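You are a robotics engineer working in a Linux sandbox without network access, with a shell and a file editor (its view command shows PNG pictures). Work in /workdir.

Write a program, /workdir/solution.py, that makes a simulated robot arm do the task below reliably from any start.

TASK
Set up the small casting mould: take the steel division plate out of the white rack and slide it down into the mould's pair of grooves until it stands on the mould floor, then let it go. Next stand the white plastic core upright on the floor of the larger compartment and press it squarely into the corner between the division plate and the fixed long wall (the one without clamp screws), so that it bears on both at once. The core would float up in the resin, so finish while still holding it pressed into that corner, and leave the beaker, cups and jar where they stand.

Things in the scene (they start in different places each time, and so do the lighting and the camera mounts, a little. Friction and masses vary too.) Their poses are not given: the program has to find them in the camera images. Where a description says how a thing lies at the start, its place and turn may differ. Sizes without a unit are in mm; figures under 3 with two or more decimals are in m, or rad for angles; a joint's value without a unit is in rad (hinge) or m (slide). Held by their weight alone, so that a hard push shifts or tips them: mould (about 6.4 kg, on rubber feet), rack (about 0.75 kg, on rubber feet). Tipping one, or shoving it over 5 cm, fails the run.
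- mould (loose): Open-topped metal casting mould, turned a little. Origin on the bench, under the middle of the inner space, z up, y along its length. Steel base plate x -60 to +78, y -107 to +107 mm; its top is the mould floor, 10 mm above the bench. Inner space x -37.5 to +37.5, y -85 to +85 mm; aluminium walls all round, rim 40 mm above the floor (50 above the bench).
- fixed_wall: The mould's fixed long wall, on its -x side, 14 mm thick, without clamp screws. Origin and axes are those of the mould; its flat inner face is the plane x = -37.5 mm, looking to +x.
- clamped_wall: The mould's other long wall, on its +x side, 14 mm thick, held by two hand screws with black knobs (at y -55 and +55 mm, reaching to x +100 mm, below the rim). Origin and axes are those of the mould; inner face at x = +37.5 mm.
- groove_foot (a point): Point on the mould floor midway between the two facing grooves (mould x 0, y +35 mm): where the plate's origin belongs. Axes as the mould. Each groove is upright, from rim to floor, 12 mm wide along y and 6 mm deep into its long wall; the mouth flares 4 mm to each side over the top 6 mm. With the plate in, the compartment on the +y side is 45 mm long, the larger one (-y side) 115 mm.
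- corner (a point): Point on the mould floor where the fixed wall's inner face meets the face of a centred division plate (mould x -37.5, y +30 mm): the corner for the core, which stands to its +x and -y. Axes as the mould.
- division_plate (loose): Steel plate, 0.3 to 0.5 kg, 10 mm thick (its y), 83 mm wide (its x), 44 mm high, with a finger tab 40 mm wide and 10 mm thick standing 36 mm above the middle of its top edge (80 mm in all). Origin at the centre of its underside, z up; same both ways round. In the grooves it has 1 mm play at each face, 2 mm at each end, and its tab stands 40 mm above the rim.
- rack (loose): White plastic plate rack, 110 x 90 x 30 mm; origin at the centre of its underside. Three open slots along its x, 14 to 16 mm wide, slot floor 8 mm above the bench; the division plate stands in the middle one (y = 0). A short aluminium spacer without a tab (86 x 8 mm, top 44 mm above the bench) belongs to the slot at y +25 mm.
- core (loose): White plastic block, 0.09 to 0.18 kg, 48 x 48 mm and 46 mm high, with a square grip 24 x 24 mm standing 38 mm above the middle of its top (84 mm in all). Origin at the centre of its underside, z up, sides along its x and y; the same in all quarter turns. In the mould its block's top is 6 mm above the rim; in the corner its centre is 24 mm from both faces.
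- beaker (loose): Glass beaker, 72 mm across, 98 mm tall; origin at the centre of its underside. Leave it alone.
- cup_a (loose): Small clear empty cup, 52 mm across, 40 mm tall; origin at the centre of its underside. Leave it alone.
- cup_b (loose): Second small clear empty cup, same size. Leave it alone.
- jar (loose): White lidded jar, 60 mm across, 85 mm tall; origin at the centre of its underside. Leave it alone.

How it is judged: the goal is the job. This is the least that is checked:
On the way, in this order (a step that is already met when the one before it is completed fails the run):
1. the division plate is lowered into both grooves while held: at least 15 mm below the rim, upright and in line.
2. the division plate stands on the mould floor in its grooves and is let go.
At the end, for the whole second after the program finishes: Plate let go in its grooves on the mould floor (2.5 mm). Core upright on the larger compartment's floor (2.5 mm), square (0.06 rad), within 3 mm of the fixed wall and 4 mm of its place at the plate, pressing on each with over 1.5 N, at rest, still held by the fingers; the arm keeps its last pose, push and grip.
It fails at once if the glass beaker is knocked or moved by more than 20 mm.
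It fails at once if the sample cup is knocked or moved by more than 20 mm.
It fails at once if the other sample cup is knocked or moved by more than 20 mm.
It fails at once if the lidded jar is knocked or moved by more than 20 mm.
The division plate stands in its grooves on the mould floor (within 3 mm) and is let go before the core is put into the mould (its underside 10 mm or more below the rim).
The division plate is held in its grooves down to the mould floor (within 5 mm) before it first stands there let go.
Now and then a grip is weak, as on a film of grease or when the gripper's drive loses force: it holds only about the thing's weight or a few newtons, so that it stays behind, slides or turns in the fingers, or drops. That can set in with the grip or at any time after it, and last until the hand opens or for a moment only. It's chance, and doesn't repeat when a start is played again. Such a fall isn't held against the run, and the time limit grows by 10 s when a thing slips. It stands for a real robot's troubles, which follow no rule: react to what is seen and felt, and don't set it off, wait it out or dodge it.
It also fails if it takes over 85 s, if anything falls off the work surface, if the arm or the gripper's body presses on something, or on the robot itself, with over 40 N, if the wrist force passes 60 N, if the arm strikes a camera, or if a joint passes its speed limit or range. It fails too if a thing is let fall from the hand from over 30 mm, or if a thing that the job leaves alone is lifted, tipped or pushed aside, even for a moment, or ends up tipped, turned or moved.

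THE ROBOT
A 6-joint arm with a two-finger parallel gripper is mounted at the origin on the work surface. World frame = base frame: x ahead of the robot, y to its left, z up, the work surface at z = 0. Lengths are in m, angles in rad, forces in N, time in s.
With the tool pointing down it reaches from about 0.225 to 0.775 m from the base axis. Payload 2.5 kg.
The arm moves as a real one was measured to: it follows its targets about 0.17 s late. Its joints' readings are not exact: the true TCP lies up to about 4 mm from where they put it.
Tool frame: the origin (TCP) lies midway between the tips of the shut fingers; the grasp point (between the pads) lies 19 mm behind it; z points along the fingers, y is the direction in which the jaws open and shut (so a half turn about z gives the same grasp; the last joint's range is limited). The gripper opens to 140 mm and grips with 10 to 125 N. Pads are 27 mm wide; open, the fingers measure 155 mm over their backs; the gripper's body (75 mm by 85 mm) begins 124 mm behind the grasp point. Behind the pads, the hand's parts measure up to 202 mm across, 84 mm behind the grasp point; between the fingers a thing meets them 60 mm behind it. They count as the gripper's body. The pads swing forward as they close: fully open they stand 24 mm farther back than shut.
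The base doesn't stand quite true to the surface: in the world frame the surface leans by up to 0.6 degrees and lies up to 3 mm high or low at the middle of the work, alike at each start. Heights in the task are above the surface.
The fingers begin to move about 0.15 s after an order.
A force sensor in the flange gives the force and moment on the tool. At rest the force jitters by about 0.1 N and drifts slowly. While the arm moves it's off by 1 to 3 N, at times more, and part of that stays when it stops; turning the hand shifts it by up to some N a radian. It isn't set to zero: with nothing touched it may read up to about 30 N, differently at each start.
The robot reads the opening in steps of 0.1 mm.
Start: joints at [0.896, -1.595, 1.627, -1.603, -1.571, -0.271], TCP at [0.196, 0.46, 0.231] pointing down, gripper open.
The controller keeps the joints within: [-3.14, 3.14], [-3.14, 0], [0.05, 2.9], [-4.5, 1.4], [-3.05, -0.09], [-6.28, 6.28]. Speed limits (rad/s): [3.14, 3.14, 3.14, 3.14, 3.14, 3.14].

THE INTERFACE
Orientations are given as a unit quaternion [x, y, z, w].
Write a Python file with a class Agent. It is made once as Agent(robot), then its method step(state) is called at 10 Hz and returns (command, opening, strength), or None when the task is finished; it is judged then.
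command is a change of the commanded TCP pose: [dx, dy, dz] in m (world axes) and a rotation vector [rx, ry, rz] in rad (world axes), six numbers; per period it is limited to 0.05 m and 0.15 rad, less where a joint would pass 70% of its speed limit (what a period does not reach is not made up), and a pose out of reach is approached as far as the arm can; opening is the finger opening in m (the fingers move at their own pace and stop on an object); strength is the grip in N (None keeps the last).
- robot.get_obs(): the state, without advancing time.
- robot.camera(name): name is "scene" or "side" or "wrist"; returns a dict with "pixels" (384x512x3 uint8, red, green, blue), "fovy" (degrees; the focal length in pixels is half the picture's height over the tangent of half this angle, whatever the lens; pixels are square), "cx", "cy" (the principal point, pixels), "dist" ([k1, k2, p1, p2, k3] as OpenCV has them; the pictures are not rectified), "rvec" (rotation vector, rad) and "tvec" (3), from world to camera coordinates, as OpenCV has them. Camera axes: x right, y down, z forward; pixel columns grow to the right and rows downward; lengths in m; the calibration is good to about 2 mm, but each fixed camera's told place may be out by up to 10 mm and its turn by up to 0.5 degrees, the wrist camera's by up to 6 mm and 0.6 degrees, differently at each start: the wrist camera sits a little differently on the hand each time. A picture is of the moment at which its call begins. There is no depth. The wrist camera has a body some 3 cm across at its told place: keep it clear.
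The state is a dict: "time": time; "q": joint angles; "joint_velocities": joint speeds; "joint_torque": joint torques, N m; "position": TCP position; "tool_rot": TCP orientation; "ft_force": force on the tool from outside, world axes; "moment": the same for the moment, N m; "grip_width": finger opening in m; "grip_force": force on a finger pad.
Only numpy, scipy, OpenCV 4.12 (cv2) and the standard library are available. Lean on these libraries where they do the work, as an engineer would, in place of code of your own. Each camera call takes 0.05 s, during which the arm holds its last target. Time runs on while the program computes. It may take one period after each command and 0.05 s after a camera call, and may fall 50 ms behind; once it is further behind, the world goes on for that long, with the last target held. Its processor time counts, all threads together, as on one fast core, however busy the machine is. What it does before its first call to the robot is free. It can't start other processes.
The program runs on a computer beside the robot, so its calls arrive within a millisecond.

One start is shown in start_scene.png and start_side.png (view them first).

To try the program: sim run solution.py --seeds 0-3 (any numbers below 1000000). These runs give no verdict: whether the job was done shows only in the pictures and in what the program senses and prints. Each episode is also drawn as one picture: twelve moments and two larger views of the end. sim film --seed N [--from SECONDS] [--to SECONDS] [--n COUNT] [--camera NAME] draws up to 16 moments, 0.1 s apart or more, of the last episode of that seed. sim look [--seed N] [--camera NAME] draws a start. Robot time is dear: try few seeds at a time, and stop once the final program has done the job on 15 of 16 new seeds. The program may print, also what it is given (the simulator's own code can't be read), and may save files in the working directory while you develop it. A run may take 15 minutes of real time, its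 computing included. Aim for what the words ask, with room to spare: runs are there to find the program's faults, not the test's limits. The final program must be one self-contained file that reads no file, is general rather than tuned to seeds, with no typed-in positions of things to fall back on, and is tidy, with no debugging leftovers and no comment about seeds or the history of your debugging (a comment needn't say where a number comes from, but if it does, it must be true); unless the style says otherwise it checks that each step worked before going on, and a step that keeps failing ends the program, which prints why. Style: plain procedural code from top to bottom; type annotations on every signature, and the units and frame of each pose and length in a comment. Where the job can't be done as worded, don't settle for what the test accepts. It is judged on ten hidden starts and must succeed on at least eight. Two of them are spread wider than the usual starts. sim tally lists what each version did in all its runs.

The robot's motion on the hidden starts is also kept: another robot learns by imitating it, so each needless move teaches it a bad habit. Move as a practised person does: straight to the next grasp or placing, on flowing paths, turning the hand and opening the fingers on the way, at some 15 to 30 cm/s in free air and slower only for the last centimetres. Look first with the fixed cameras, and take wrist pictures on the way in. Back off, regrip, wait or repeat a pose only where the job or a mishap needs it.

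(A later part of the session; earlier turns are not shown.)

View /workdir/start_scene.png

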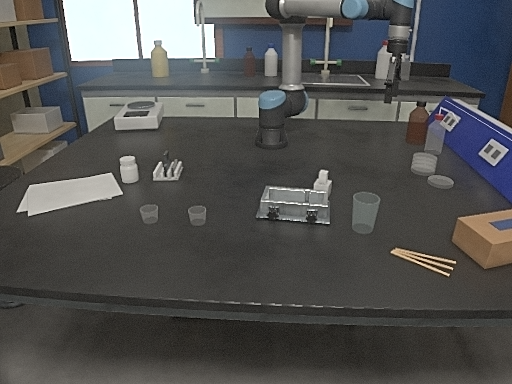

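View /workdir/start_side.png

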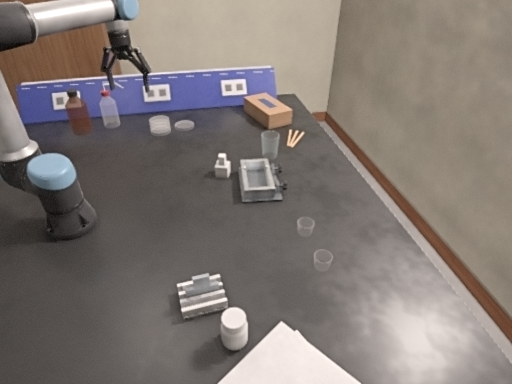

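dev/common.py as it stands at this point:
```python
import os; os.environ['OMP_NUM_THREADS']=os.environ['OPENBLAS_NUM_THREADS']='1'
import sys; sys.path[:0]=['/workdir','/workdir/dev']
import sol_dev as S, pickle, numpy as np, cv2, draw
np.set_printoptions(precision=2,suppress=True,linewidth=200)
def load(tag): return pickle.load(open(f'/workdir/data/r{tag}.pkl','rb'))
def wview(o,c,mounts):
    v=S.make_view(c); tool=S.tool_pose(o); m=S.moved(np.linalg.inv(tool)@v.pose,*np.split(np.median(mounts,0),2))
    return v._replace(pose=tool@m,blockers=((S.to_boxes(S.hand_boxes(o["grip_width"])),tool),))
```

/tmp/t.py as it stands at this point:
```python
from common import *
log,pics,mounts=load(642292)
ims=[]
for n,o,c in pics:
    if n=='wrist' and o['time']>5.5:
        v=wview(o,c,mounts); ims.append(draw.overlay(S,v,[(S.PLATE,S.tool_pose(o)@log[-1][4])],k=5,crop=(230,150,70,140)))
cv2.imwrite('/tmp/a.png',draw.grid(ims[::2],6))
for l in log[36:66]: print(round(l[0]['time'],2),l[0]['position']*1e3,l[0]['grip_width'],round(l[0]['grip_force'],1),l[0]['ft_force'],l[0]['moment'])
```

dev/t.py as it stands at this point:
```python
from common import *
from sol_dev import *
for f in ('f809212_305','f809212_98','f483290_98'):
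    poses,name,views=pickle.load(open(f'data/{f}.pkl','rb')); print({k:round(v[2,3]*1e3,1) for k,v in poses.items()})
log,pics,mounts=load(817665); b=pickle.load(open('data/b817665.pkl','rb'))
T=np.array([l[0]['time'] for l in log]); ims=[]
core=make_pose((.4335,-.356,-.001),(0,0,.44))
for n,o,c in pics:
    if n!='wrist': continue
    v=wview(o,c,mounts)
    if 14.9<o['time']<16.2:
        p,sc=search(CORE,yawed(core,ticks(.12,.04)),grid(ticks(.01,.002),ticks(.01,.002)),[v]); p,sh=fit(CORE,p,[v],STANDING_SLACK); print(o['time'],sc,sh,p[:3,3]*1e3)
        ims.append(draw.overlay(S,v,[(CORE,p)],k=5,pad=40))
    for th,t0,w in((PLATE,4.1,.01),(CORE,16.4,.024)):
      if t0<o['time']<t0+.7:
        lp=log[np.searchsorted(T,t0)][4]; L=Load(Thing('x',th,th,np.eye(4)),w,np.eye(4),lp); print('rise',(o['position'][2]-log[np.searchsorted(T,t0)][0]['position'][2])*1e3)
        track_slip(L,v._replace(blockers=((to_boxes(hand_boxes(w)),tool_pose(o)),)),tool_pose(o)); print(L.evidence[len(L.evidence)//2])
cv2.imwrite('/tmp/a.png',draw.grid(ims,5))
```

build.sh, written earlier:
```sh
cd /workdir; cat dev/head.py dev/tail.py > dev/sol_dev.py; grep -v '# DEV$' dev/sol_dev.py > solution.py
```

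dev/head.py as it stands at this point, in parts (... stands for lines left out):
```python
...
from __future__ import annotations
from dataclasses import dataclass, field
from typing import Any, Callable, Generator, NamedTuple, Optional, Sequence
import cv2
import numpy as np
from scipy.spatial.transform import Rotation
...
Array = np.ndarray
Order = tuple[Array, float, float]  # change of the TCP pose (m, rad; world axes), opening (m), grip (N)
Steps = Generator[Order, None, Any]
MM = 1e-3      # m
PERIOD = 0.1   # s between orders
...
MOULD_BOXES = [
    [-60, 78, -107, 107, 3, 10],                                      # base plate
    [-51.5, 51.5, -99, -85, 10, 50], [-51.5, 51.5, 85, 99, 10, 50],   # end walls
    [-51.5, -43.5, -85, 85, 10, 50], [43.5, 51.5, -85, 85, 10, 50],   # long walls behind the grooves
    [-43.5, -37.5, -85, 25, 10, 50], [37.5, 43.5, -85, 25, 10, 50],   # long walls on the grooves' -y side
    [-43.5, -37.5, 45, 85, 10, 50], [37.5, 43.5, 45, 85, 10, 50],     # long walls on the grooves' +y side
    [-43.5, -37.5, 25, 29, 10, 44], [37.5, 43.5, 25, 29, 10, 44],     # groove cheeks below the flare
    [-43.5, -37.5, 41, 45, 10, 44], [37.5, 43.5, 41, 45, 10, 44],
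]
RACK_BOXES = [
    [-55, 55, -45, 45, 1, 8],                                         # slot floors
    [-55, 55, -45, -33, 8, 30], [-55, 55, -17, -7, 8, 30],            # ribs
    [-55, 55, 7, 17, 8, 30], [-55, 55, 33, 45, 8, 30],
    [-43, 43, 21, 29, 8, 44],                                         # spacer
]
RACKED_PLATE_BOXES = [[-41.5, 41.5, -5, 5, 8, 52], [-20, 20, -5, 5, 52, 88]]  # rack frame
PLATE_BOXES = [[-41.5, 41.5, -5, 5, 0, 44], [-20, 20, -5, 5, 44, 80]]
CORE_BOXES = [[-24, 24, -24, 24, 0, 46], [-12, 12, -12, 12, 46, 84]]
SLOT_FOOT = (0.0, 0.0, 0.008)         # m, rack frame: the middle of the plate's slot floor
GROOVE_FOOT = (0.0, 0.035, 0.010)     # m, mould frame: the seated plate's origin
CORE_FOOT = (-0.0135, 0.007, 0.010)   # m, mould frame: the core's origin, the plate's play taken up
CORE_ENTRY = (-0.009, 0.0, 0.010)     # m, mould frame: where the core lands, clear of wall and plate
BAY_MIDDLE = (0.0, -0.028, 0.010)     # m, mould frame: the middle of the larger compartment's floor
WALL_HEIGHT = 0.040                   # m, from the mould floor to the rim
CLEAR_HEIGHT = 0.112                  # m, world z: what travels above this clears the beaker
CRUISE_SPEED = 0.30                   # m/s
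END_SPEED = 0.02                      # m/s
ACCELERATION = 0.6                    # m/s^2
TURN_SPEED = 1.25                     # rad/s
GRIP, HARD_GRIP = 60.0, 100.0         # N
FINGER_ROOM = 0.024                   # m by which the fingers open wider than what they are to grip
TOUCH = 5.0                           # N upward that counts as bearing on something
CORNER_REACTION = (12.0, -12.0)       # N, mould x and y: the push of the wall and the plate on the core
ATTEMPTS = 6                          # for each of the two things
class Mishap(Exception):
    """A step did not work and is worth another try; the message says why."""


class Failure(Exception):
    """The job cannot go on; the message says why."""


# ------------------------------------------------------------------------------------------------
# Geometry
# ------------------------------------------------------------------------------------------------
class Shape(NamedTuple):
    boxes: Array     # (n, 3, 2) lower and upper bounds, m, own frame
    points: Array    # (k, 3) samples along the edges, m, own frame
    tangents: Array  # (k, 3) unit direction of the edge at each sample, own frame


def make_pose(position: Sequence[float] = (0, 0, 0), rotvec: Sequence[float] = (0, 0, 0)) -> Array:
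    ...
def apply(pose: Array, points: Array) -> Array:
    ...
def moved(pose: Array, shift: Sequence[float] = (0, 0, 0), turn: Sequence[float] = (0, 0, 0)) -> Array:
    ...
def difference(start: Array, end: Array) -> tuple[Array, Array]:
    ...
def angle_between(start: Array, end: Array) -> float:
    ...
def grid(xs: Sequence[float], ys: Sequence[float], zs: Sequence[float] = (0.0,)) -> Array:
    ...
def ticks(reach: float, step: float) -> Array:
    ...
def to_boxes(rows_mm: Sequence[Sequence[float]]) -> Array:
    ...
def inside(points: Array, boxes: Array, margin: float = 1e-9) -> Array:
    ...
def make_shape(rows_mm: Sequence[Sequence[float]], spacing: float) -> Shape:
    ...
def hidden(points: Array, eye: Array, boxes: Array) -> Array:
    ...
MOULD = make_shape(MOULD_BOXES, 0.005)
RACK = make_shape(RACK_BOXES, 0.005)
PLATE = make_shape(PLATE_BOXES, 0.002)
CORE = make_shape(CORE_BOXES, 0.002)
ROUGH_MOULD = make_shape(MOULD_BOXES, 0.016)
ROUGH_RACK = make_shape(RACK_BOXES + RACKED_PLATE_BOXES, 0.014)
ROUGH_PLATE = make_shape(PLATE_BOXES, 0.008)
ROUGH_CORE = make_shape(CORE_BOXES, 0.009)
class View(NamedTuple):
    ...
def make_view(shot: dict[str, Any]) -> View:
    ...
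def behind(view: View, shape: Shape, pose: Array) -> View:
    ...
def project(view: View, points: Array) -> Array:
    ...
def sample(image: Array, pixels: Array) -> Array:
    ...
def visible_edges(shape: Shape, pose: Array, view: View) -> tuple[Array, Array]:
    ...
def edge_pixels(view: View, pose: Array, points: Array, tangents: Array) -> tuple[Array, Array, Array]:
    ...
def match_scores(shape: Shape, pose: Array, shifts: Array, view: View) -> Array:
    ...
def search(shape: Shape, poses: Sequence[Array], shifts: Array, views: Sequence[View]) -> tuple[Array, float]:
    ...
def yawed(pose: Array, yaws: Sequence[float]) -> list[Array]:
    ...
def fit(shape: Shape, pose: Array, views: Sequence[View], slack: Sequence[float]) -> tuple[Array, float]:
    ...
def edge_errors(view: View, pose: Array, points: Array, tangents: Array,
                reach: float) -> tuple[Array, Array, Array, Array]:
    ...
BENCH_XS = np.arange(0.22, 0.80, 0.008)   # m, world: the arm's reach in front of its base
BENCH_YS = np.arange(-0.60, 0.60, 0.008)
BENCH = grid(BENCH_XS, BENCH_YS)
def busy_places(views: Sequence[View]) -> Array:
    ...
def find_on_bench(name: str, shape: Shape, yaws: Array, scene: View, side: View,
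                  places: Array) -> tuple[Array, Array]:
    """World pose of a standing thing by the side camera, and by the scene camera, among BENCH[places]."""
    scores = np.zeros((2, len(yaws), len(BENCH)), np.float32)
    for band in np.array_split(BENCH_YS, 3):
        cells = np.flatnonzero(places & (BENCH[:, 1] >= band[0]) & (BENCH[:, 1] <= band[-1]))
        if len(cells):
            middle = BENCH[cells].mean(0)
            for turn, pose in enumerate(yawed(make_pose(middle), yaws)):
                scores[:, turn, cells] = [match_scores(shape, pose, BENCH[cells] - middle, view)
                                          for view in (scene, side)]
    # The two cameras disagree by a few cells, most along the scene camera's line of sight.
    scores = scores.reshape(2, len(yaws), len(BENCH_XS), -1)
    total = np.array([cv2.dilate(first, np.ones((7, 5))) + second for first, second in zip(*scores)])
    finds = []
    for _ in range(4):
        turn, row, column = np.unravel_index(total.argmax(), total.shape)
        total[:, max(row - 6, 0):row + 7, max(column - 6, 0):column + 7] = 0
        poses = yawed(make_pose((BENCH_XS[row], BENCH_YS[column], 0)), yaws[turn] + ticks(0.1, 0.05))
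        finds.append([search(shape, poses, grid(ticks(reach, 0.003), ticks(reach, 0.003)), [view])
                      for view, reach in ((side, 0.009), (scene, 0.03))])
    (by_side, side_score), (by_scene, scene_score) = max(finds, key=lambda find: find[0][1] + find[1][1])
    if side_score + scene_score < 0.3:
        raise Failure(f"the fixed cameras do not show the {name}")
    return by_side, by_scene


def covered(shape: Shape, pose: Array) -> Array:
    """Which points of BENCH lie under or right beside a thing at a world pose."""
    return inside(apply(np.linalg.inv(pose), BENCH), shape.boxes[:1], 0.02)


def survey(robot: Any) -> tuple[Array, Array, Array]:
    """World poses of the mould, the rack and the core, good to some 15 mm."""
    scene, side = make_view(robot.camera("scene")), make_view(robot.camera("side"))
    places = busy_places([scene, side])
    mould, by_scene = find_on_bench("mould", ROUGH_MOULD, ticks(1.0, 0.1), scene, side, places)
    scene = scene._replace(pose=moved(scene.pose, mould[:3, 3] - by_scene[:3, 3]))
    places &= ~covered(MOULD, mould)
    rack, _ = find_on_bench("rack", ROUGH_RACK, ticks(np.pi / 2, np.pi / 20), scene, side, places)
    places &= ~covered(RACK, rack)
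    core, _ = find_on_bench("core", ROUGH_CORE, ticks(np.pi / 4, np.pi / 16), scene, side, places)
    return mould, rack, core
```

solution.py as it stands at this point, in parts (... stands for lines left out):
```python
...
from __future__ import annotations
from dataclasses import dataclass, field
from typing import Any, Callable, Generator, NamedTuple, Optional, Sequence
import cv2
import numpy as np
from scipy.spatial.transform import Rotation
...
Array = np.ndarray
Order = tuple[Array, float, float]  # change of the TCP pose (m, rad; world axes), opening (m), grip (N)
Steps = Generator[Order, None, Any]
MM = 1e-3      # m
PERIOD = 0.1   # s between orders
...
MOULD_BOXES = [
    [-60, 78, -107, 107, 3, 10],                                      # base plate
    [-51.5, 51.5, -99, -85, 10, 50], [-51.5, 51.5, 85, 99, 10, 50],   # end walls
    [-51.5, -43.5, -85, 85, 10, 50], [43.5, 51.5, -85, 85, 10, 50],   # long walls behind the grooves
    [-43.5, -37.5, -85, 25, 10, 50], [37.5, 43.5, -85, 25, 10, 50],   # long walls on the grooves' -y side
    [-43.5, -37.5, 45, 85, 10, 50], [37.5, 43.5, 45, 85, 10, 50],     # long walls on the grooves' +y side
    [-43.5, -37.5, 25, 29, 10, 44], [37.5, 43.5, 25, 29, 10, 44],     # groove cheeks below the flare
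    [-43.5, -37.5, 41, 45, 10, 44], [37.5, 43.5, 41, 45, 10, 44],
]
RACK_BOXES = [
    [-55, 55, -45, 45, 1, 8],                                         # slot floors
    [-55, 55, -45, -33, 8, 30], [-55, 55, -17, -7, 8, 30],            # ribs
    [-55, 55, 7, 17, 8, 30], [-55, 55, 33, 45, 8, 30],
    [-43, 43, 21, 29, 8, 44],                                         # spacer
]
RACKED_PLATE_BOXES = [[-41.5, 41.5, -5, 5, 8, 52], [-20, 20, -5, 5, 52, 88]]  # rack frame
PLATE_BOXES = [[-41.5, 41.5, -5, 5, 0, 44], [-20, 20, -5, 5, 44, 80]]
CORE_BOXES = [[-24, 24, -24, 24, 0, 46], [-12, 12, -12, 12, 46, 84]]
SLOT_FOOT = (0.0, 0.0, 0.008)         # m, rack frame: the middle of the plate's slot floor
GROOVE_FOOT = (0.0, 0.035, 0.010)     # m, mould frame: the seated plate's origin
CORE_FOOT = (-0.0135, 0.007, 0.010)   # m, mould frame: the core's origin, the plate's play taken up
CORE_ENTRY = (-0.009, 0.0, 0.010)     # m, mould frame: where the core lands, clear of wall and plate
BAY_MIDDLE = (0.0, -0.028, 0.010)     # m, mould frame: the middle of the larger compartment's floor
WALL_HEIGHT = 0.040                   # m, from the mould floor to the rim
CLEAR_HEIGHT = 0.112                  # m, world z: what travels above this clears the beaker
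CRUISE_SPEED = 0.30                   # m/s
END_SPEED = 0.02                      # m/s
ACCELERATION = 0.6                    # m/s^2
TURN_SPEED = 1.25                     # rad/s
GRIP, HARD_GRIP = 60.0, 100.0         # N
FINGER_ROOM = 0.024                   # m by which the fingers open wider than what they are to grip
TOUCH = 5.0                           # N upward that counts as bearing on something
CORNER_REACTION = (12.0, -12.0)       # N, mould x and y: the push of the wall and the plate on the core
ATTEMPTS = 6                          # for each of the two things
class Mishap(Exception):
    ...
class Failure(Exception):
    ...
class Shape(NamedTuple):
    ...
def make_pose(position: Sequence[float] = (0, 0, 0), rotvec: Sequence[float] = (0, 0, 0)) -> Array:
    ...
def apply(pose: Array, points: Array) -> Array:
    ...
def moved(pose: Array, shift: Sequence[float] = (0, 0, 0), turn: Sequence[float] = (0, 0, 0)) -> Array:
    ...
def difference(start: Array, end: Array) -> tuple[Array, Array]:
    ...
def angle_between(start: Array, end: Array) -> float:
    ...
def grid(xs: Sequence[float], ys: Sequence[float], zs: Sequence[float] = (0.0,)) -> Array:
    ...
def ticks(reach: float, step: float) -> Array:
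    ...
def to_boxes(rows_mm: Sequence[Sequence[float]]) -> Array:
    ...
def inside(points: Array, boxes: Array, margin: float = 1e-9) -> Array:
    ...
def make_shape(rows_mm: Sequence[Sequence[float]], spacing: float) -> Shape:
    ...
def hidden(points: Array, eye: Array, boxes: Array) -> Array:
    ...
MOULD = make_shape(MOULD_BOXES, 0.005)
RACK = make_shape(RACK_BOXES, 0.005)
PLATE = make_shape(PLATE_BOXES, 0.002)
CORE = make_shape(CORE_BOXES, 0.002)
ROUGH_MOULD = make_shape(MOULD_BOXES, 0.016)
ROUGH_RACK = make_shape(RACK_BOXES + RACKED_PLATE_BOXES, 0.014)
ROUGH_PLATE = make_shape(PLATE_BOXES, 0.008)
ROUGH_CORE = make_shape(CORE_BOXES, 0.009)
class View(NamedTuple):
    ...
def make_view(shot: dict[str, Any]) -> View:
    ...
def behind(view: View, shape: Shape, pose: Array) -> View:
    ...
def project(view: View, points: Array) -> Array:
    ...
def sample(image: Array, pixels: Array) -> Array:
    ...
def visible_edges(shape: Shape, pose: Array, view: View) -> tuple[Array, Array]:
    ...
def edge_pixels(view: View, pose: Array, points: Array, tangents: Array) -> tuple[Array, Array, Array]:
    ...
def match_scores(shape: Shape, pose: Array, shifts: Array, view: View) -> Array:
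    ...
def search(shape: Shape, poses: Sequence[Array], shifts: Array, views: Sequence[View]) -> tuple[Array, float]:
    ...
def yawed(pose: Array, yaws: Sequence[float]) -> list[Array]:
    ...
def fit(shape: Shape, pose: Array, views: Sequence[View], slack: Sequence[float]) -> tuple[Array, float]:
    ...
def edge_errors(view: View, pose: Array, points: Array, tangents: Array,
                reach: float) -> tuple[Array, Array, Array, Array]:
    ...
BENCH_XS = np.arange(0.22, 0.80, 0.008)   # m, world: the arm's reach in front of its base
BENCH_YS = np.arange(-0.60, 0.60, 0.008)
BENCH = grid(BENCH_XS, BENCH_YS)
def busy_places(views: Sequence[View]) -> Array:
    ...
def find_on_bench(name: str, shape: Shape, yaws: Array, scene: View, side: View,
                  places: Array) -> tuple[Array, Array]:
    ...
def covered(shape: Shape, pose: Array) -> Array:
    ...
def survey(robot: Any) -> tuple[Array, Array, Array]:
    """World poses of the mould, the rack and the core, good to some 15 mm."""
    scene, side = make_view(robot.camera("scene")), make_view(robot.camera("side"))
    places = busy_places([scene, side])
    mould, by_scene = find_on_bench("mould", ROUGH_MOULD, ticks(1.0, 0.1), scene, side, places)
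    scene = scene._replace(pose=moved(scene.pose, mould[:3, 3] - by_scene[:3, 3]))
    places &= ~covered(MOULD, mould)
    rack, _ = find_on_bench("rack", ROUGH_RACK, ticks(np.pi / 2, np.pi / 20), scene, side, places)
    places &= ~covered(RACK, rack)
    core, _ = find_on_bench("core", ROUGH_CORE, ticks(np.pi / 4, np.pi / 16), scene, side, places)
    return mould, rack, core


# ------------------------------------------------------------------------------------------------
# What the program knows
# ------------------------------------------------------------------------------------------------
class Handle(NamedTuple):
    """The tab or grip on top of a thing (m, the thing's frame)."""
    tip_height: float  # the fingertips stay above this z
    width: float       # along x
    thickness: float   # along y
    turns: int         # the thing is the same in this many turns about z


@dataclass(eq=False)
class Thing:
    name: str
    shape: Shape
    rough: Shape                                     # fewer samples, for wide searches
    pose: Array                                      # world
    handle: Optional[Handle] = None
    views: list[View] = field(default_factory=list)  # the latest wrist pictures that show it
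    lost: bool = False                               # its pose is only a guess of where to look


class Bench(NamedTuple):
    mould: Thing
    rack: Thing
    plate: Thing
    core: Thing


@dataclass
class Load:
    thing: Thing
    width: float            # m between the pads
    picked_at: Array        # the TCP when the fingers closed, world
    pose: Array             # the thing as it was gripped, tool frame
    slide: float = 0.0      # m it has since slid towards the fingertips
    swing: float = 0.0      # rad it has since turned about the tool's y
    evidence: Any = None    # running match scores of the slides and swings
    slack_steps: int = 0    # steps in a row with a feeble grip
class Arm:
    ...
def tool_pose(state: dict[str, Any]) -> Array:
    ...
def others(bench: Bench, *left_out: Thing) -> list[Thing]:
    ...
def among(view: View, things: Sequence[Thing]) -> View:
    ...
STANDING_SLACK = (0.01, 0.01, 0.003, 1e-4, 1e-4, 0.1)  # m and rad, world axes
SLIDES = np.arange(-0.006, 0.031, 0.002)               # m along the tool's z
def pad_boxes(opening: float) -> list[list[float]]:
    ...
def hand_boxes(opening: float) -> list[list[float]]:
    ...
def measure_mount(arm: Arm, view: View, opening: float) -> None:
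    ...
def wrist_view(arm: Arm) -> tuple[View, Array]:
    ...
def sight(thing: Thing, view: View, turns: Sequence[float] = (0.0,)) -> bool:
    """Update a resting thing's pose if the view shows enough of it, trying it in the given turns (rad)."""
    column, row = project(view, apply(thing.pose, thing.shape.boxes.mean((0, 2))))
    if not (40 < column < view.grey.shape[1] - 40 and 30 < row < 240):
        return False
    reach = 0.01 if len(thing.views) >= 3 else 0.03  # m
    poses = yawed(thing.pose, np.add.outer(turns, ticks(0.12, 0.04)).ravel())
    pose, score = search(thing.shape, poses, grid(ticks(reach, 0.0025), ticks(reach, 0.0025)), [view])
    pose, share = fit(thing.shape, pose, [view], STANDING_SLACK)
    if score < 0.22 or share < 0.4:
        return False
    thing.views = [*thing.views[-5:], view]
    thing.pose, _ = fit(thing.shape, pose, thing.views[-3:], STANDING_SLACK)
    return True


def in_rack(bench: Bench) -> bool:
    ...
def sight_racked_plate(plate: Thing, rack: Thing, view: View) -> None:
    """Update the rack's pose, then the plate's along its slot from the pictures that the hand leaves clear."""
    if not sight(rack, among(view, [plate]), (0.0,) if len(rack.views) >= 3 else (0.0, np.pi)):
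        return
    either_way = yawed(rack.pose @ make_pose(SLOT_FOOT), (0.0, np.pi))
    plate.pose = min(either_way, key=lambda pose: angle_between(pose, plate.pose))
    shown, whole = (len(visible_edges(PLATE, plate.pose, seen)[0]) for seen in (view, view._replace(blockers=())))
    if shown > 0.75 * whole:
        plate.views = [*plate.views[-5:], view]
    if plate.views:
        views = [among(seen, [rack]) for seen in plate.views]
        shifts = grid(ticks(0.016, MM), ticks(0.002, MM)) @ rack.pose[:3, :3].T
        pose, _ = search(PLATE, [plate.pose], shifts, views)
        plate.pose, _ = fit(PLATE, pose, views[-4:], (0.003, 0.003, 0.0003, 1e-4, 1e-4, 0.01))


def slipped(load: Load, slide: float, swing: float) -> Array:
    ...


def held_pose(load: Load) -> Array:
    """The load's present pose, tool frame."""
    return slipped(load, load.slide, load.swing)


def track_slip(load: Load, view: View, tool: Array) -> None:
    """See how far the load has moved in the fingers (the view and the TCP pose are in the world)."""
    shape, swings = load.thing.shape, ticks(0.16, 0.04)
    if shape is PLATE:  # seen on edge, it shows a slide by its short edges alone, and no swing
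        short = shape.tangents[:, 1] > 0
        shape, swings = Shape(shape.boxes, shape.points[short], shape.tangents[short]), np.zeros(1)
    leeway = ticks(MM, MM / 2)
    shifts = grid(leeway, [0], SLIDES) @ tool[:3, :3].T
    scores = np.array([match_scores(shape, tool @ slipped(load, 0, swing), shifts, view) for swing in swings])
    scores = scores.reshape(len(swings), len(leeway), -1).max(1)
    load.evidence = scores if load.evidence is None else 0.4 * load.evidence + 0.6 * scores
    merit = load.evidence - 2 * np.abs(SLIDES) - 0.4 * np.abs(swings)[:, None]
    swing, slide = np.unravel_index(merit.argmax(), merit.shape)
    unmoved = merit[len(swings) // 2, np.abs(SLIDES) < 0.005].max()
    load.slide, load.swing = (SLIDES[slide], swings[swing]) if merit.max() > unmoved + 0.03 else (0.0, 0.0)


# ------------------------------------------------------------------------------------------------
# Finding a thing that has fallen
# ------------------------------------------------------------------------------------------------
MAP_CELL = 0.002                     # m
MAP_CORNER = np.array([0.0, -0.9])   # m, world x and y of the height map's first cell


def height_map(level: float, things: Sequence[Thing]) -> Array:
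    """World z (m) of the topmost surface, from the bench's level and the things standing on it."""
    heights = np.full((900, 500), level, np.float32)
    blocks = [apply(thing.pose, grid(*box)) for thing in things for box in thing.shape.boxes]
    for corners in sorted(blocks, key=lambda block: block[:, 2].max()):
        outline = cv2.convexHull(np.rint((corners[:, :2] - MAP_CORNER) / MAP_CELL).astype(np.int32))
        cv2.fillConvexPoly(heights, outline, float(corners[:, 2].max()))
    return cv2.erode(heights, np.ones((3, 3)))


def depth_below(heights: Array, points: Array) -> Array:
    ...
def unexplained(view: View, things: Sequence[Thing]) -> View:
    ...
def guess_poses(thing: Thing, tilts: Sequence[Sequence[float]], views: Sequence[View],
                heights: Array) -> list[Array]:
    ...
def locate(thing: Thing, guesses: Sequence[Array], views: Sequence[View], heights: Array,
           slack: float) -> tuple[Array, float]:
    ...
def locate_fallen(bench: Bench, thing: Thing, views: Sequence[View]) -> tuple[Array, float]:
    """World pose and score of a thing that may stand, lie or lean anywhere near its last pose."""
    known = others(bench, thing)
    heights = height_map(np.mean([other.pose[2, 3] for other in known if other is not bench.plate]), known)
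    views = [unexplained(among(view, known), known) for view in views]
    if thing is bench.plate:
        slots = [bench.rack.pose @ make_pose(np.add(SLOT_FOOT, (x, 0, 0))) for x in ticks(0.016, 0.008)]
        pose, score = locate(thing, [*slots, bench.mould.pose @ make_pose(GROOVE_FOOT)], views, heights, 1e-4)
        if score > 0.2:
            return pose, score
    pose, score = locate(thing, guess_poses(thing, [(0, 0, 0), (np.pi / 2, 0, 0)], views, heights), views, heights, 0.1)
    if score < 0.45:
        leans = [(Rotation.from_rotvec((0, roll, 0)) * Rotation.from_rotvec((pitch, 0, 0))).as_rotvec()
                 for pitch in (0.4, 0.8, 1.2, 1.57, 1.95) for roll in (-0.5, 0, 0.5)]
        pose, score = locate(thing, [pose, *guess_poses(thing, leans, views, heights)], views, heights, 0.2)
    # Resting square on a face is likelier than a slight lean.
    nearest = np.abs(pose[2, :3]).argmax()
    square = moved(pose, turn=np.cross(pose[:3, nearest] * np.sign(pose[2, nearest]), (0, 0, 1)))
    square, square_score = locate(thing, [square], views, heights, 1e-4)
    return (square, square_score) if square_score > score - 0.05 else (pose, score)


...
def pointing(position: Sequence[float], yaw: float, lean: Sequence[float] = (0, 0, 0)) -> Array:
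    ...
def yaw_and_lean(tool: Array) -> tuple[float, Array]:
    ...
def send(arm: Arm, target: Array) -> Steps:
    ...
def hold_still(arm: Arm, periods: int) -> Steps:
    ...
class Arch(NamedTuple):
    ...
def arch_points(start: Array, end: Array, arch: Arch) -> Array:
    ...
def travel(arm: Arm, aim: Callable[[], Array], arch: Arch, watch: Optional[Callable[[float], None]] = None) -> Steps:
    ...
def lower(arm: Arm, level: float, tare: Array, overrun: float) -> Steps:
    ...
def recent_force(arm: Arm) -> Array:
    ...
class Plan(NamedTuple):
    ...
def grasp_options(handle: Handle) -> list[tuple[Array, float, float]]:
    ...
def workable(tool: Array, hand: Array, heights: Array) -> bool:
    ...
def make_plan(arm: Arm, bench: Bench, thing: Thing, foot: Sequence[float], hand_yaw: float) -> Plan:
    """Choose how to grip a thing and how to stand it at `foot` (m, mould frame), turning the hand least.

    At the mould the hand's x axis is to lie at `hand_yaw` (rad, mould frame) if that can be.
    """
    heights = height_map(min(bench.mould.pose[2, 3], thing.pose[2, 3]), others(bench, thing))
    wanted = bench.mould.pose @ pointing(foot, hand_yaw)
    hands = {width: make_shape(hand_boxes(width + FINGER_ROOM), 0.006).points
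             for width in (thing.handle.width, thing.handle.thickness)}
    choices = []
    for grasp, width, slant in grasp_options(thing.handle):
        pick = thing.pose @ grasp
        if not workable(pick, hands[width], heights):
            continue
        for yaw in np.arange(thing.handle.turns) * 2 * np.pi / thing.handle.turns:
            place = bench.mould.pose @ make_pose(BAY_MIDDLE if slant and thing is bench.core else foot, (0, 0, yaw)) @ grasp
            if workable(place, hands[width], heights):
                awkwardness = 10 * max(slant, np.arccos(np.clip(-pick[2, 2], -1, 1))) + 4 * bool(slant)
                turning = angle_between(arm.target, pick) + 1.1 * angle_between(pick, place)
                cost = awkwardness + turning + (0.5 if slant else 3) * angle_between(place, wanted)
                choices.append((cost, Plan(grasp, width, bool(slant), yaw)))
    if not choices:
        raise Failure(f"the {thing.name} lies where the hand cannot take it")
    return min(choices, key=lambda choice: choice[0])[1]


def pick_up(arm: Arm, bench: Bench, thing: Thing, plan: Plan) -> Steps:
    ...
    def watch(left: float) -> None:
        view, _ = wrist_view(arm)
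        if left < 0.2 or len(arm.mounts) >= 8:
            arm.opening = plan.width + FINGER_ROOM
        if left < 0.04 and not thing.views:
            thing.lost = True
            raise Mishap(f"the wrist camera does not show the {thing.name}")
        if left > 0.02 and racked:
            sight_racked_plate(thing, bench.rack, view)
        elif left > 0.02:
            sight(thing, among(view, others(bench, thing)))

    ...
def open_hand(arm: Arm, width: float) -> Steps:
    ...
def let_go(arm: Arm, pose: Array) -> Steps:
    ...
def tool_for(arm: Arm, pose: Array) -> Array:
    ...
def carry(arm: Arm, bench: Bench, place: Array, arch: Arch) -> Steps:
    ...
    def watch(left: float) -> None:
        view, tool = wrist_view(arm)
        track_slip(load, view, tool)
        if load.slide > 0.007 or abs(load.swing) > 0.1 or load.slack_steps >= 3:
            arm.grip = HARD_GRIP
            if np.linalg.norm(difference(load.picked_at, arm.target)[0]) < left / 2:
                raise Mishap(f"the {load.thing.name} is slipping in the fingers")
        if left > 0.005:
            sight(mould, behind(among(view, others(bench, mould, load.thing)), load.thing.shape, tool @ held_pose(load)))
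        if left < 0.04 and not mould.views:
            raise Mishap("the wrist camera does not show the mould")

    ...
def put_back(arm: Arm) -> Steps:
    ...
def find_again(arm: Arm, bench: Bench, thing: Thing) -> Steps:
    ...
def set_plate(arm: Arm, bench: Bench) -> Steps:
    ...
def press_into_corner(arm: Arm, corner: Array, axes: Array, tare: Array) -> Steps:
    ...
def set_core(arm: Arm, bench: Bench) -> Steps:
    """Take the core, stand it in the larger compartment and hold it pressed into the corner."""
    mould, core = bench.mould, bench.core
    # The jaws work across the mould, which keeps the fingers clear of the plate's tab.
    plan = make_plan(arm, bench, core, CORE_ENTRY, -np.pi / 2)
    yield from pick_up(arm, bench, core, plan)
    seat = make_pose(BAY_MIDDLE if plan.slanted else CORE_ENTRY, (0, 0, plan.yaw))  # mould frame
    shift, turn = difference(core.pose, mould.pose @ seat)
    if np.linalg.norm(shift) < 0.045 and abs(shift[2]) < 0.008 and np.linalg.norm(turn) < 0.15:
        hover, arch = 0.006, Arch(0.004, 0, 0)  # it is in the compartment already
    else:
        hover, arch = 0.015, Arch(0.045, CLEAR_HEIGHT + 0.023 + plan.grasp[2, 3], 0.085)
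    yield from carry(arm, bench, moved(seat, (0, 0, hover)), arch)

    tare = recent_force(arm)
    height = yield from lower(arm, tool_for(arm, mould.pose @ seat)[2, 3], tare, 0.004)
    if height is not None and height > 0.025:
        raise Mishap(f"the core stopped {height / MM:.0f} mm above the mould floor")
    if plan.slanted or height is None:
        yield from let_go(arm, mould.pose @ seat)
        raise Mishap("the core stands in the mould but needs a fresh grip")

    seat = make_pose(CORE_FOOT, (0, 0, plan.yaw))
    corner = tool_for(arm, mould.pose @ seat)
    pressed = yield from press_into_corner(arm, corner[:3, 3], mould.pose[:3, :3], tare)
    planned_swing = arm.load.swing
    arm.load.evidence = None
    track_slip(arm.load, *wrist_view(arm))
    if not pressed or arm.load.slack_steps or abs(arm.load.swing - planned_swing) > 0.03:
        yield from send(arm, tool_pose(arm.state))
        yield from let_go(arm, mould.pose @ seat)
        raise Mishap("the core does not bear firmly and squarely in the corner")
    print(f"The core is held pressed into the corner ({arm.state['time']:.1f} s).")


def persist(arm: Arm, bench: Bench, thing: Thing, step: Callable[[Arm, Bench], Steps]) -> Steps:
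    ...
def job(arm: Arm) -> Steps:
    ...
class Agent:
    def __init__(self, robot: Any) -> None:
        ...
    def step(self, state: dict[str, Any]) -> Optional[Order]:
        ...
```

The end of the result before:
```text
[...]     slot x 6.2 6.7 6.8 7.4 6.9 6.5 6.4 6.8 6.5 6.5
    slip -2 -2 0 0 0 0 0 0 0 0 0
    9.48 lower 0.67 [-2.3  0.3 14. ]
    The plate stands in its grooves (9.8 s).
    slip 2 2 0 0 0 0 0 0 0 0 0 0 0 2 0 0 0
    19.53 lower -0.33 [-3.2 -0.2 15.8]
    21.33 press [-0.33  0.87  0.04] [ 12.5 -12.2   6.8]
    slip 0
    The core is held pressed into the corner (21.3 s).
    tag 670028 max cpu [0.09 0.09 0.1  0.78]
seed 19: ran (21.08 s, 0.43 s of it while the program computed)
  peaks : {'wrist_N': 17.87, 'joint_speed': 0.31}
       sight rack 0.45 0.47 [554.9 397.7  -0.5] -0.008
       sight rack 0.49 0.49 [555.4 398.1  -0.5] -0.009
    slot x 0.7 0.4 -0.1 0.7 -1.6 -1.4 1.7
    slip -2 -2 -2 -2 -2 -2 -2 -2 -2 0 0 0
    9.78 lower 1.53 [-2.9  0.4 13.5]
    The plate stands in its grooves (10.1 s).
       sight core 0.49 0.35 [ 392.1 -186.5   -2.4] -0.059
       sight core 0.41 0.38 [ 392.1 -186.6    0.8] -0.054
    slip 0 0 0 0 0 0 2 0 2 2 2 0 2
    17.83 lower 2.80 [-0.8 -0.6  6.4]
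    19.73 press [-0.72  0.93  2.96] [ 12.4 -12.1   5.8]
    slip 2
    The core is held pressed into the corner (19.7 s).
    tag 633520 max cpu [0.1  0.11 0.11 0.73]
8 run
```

```bash
cd /workdir; cat > dev/t.py <<'E'
from common import *
from sol_dev import *
import io,contextlib
ims=[]
for tag in (437922,633520):
    log,pics,mounts=load(tag); print((np.array(mounts)*1e3).round(1))
    class R:
        def camera(s,n): return [c for m,o,c in pics if m==n][0]
    m,r,c=survey(R()); rack=Thing('rack',RACK,RACK,r); pl=Thing('plate',PLATE,PLATE,r@make_pose(SLOT_FOOT)); o_=[]
    for n,o,c in pics:
        if n!='wrist': continue
        v=wview(o,c,mounts)
        if o['grip_force']>1: break
        sight_racked_plate(pl,rack,v)
        o_.append(draw.overlay(S,among(v,[rack]),[(PLATE,pl.pose)],k=3,pad=55))
    ims+=o_[-8:-2]
cv2.imwrite('/tmp/a.png',draw.grid(ims,6))
E
python3 dev/t.py
```

View /tmp/a.png

```text
[[-0.4  5.   6.5 -1.2  0.1  1.6]
 [-0.4  5.   6.5 -1.1 -0.   1.4]
 [-0.4  5.   6.5 -1.   0.   1.3]
 [-0.4  5.   6.5 -1.   0.   1.4]
 [-0.3  5.   6.4 -0.9 -0.   1.1]
 [-0.8  4.8  6.2 -2.1  0.3  3.5]
 [-1.2  5.1  6.6 -1.   0.2  1.5]
 [-0.6  5.1  6.6 -1.3 -0.   1.9]]
   sight rack 0.38 0.42 [423.5 168.3   0.3] 2.725
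   sight rack 0.37 0.37 [424.1 168.1  -0.2] -0.433
   sight rack 0.42 0.46 [425.5 169.2   0.5] -0.41
   plate in rack [-15.6   0.8   8. ] 271 271
   sight rack 0.44 0.45 [425.7 168.4  -0.7] -0.434
   plate in rack [6.8 2.1 8. ] 272 272
   sight rack 0.52 0.51 [427.6 170.7  -2. ] -0.428
   plate in rack [ 7.5 -0.   8. ] 223 223
   sight rack 0.57 0.62 [429.3 169.5  -2.7] -0.432
   plate in rack [ 7.  -0.2  8. ] 246 246
   sight rack 0.59 0.61 [429.7 170.6  -3.4] -0.424
   plate in rack [ 5.  -0.7  8. ] 270 270
   sight rack 0.53 0.65 [428.5 171.3  -1.5] -0.424
   plate in rack [ 6.5 -1.3  8.1] 178 178
   sight rack 0.53 0.70 [428.7 171.2  -3.1] -0.421
   plate in rack [ 7.9 -1.4  8. ] 176 176
   sight rack 0.52 0.65 [428.7 171.3  -4.1] -0.418
   plate in rack [ 7.9 -1.4  8. ] 174 174
[[ 1.2  2.7  2.7  0.6 -0.1 -1.1]
 [ 1.1  2.7  2.5  0.2 -0.2 -0.6]
 [ 1.1  2.7  2.4  0.2 -0.2 -0.4]
 [ 1.1  2.7  2.6  0.1 -0.2 -0.1]
 [ 1.4  2.5  2.8  0.   0.  -0.8]
 [ 1.7  2.3  2.7 -1.5  0.1  2.1]
 [ 1.1  2.6  2.5  0.2 -0.2 -0.4]]
   sight rack 0.49 0.52 [554.5 397.6  -1.3] -0.0
   plate in rack [ 0.7 -0.   8. ] 265 265
   sight rack 0.45 0.46 [555.1 397.5  -0.6] -0.015
   plate in rack [0.3 1.  8. ] 265 265
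   sight rack 0.50 0.48 [555.4 398.   -0.6] -0.01
   plate in rack [0. 1. 8.] 269 269
   sight rack 0.57 0.53 [556.3 398.4  -2.6] -0.004
   plate in rack [0.6 0.4 8. ] 272 272
   sight rack 0.57 0.68 [559.9 398.6  -3.3] -0.005
   plate in rack [-1.7  0.2  8. ] 223 223
   sight rack 0.57 0.61 [558.5 399.5  -1.9] 0.003
   plate in rack [-1.4  0.8  8.1] 271 271
   sight rack 0.53 0.72 [556.9 399.9  -2.2] 0.007
   plate in rack [1.7 0.3 8. ] 180 180
   sight rack 0.59 0.76 [556.2 399.9  -3.7] 0.009
   plate in rack [ 1.6 -0.1  8. ] 178 178
   sight rack 0.55 0.72 [556.2 399.9  -3.9] 0.01
   plate in rack [1.8 0.  8. ] 176 176
   sight rack 0.54 0.74 [556.  399.8  -3.7] 0.009
   plate in rack [ 2.  -0.4  8. ] 174 174
```

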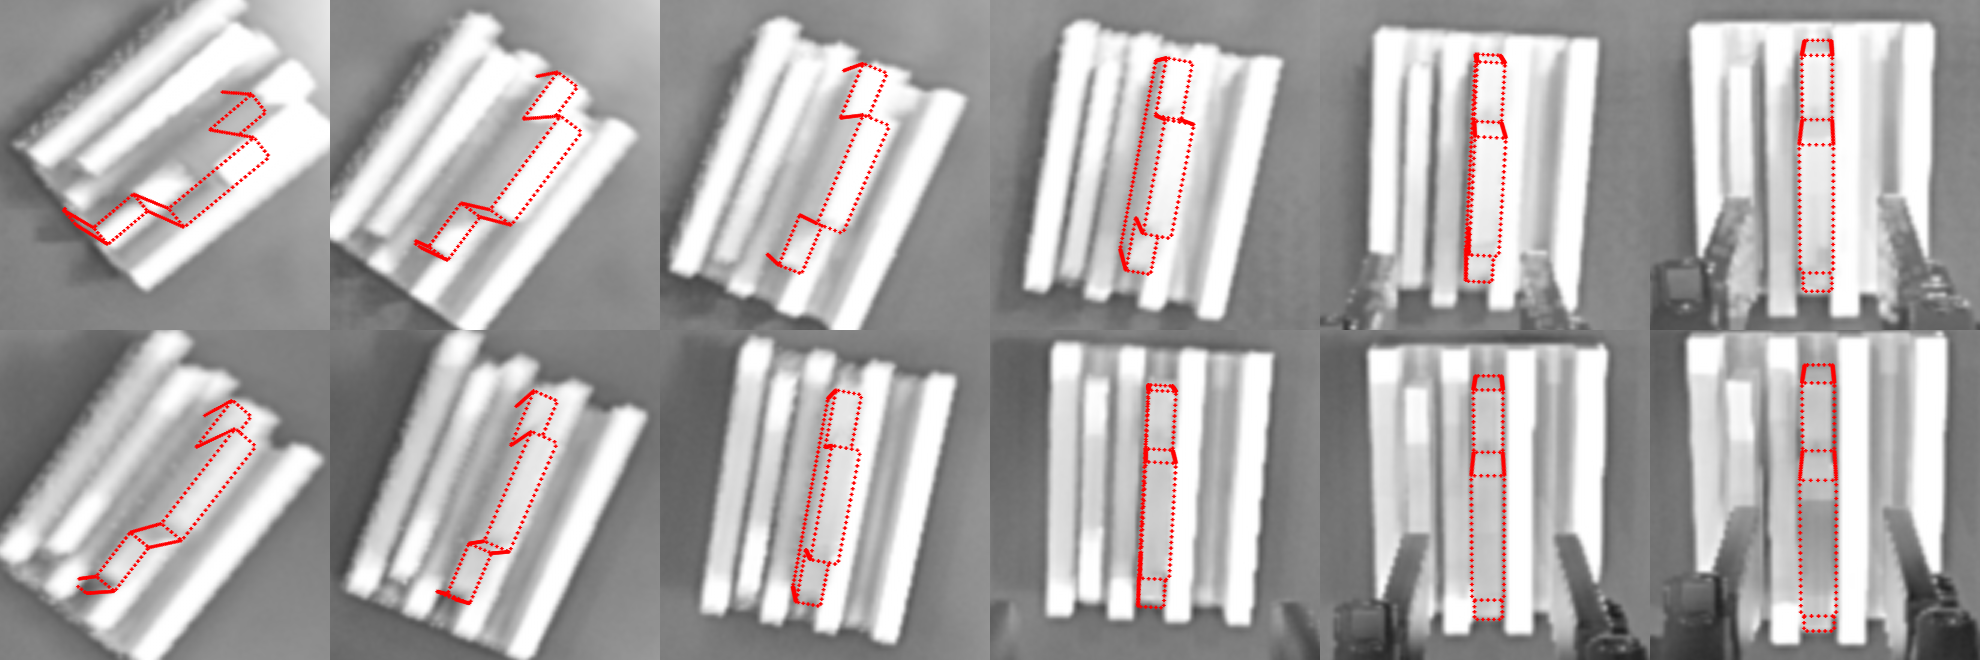

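```bash
cd /workdir; python3 - <<'E'
s=open('dev/tail.py').read()
def rep(a,b):
    global s
    assert a in s,a
    s=s.replace(a,b)
rep('''    reach = 0.01 if len(thing.views) >= 3 else 0.03  # m
''','')
rep("grid(ticks(reach, 0.0025), ticks(reach, 0.0025))","grid(ticks(0.03, 0.0025), ticks(0.03, 0.0025))")
rep("(0.0,) if len(rack.views) >= 3 else (0.0, np.pi)","(0.0, np.pi)")
rep("thing.views = [*thing.views[-5:], view]\n    thing.pose, _ = fit(thing.shape, pose, thing.views[-3:], STANDING_SLACK)","thing.views = [*thing.views[-2:], view]\n    thing.pose, _ = fit(thing.shape, pose, thing.views, STANDING_SLACK)")
rep("views[-4:]","views[-3:]")
rep('''        if left > 0.02 and racked:''','''        if racked:''')
rep('''        elif left > 0.02:''','''        else:''')
rep("if score > 0.2:\n            return","if score > 0.14:\n            return")
rep("heights = height_map(np.mean([other.pose[2, 3] for other in known if other is not bench.plate]), known)","heights = height_map(bench_level(bench), known)")
rep("height_map(min(bench.mould.pose[2, 3], thing.pose[2, 3]), others(bench, thing))","height_map(bench_level(bench), others(bench, thing))")
rep('''def height_map(''','''def bench_level(bench: Bench) -> float:
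    """World z (m) of the bench as the wrist camera has it, kept within what the base's set-up allows."""
    return float(np.clip(bench.mould.pose[2, 3], -0.004, 0.004))


def height_map(''')
a=s.index("    load.evidence = scores if"); b=s.index("# ------------------------------------------------------------------------------------------------\n# Finding")
s=s[:a]+'''    if load.evidence is None:  # the first picture, taken before the lift, shows what no slide looks like
        load.evidence = scores
        load.no_slide = SLIDES[(scores[len(swings) // 2] - (np.abs(SLIDES) > 0.007)).argmax()]
    load.evidence = 0.4 * load.evidence + 0.6 * scores
    slides = SLIDES - load.no_slide
    merit = load.evidence - 2 * np.abs(slides) - 0.4 * np.abs(swings)[:, None]
    swing, slide = np.unravel_index(merit.argmax(), merit.shape)
    unmoved = merit[len(swings) // 2, np.abs(slides) < 0.005].max()
    print(f"   slip {slides[slide] * 1e3:.0f} {swings[swing]:.2f} {merit.max():.2f} {unmoved:.2f}")  # DEV
    load.slide, load.swing = (slides[slide], swings[swing]) if merit.max() > unmoved + 0.03 else (0.0, 0.0)


'''+s[b:]
rep('''    evidence: Any = None    # running match scores of the slides and swings
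''','''    no_slide: float = 0.0   # m of slide that the pictures show when there is none
    evidence: Any = None    # running match scores of the slides and swings
''')
rep('''    planned_swing = arm.load.swing
    arm.load.evidence = None
    track_slip(arm.load, *wrist_view(arm))
''','''    planned_swing = arm.load.swing
    view, tool = wrist_view(arm)
    track_slip(arm.load, view, tool, 0.0)
''')
rep('''def track_slip(load: Load, view: View, tool: Array) -> None:
    """See how far the load has moved in the fingers (the view and the TCP pose are in the world)."""''','''def track_slip(load: Load, view: View, tool: Array, memory: float) -> None:
    """See how far the load has moved in the fingers; the view and the TCP pose are in the world.

    `memory` is the weight (0 to 1) that earlier pictures keep.
    """''')
rep("0.4 * load.evidence + 0.6 * scores","memory * load.evidence + (1 - memory) * scores")
rep("track_slip(load, view, tool)\n","track_slip(load, view, tool, 0.4)\n")
open('dev/tail.py','w').write(s)
s=open('dev/head.py').read()
a=s.index("def survey(")
s=s[:a]+'''def cross_bearings(by_side: Array, by_scene: Array, scene: View, side: View) -> Array:
    """The world pose where the two lines of sight cross: a camera knows a bearing better than a range."""
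    sights = [(by_side - side.pose)[:2, 3], (by_scene - scene.pose)[:2, 3]]
    along = np.linalg.solve(np.column_stack(sights), (by_scene - by_side)[:2, 3])[0]
    return moved(by_side, (*(along * sights[0]), 0))


def survey(robot: Any) -> tuple[Array, Array, Array]:
    """World poses of the mould, the rack and the core, good to some 15 mm."""
    scene, side = make_view(robot.camera("scene")), make_view(robot.camera("side"))
    places = busy_places([scene, side])
    by_side, by_scene = find_on_bench("mould", ROUGH_MOULD, ticks(1.0, 0.1), scene, side, places)
    mould = cross_bearings(by_side, by_scene, scene, side)

    # Both cameras are shifted to agree on the mould before the smaller things are looked for.
    side = side._replace(pose=moved(side.pose, difference(by_side, mould)[0]))
    scene = scene._replace(pose=moved(scene.pose, difference(by_scene, mould)[0]))
    places &= ~covered(MOULD, mould)
    finds = find_on_bench("rack", ROUGH_RACK, ticks(np.pi / 2, np.pi / 20), scene, side, places)
    rack = cross_bearings(*finds, scene, side)
    places &= ~covered(RACK, rack)
    finds = find_on_bench("core", ROUGH_CORE, ticks(np.pi / 4, np.pi / 16), scene, side, places)
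    return mould, rack, cross_bearings(*finds, scene, side)


'''
rep("    if side_score + scene_score < 0.3:","    print('   coarse', name, np.sort([f[0][1] + f[1][1] for f in finds])[::-1].round(2))  # DEV\n    if side_score + scene_score < 0.3:")
open('dev/head.py','w').write(s)
E
sh dev/build.sh
cat > dev/t.py <<'E'
from common import *
from sol_dev import *
import glob,io,contextlib
for f in sorted(glob.glob('data/b*.pkl')):
    tag=f[6:-4]
    try: log,pics,mounts=load(tag)
    except Exception: continue
    b=pickle.load(open(f,'rb'))
    class R:
        def camera(s,n): return [c for m,o,c in pics if m==n][0]
    o=io.StringIO()
    with contextlib.redirect_stdout(o): m,r,c=survey(R())
    sc=[l.split('[')[1].split()[:2] for l in o.getvalue().split('\n') if l]
    # clearance of the carried core from the plate, and of the carried plate from the rack
    cl=1;zmin=1
    for l in log:
        if 0.018<l[0]['grip_width']<.024 and l[0]['grip_force']>30 and l[4][2,3]>.04:
            P=apply(tool_pose(l[0])@l[4],CORE.points)
            if P[:,2].min()>.03:
                q=apply(np.linalg.inv(b['plate']),P)[:,None]; d=np.linalg.norm(np.maximum(np.maximum(PLATE.boxes[...,0]-q,q-PLATE.boxes[...,1]),0),axis=-1).min(); cl=min(cl,d)
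    print(tag,[((p-b[k])[:2,3]*1e3).round().tolist() for k,p in(('mould',m),('rack',r),('core',c))],sc,'core-plate gap',round(cl*1e3,1),'core y',round(b['core'][1,3],2))
E
python3 dev/t.py
```

```text
437922 [[-3.0, -5.0], [7.0, -1.0], [-0.0, 6.0]] [['0.8', '0.5'], ['0.72', '0.41'], ['0.96', '0.45']] core-plate gap 3.8 core y -0.28
483290 [[-7.0, -8.0], [-4.0, -10.0], [-4.0, -5.0]] [['0.91', '0.57'], ['0.75', '0.44'], ['0.66', '0.3']] core-plate gap 1000.0 core y 0.22
517993 [[-4.0, -5.0], [1.0, -5.0], [-5.0, -2.0]] [['0.93', '0.58'], ['0.58', '0.46'], ['0.72', '0.36']] core-plate gap 6.1 core y -0.36
536674 [[-4.0, 4.0], [-3.0, 9.0], [5.0, 1.0]] [['0.82', '0.52'], ['0.63', '0.34'], ['0.51', '0.37']] core-plate gap 5.2 core y 0.2
544316 [[-3.0, -2.0], [-3.0, 6.0], [-7.0, -7.0]] [['0.79', '0.5'], ['0.56', '0.35'], ['0.52', '0.33']] core-plate gap 5.9 core y 0.39
591123 [[-9.0, -1.0], [-3.0, -5.0], [-6.0, 5.0]] [['0.9', '0.56'], ['0.52', '0.37'], ['0.77', '0.37']] core-plate gap 6.1 core y -0.34
598155 [[5.0, 3.0], [6.0, 12.0], [6.0, 2.0]] [['0.85', '0.59'], ['0.77', '0.36'], ['0.89', '0.42']] core-plate gap 4.9 core y 0.17
633520 [[2.0, -4.0], [2.0, -1.0], [3.0, 0.0]] [['0.83', '0.49'], ['0.75', '0.51'], ['0.88', '0.48']] core-plate gap 5.4 core y -0.18
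660558 [[-3.0, -2.0], [1.0, -6.0], [-1.0, 3.0]] [['0.73', '0.45'], ['0.6', '0.28'], ['0.9', '0.42']] core-plate gap 7.0 core y -0.36
669201 [[-5.0, 4.0], [-5.0, 6.0], [-4.0, 5.0]] [['0.89', '0.58'], ['0.81', '0.48'], ['0.76', '0.41']] core-plate gap 5.6 core y 0.41
670028 [[-1.0, 2.0], [2.0, 1.0], [-4.0, 17.0]] [['0.85', '0.58'], ['0.69', '0.5'], ['0.58', '0.33']] core-plate gap 4.1 core y -0.39
801955 [[4.0, -4.0], [5.0, -7.0], [2.0, 7.0]] [['0.79', '0.51'], ['0.73', '0.49'], ['0.69', '0.35']] core-plate gap 3.8 core y -0.32
817665 [[-2.0, -15.0], [4.0, -14.0], [3.0, -9.0]] [['0.87', '0.51'], ['0.54', '0.35'], ['0.8', '0.31']] core-plate gap 3.6 core y -0.35
950372 [[-12.0, -2.0], [-8.0, 3.0], [-13.0, -8.0]] [['0.76', '0.49'], ['0.79', '0.37'], ['0.79', '0.38']] core-plate gap 5.2 core y 0.34
```

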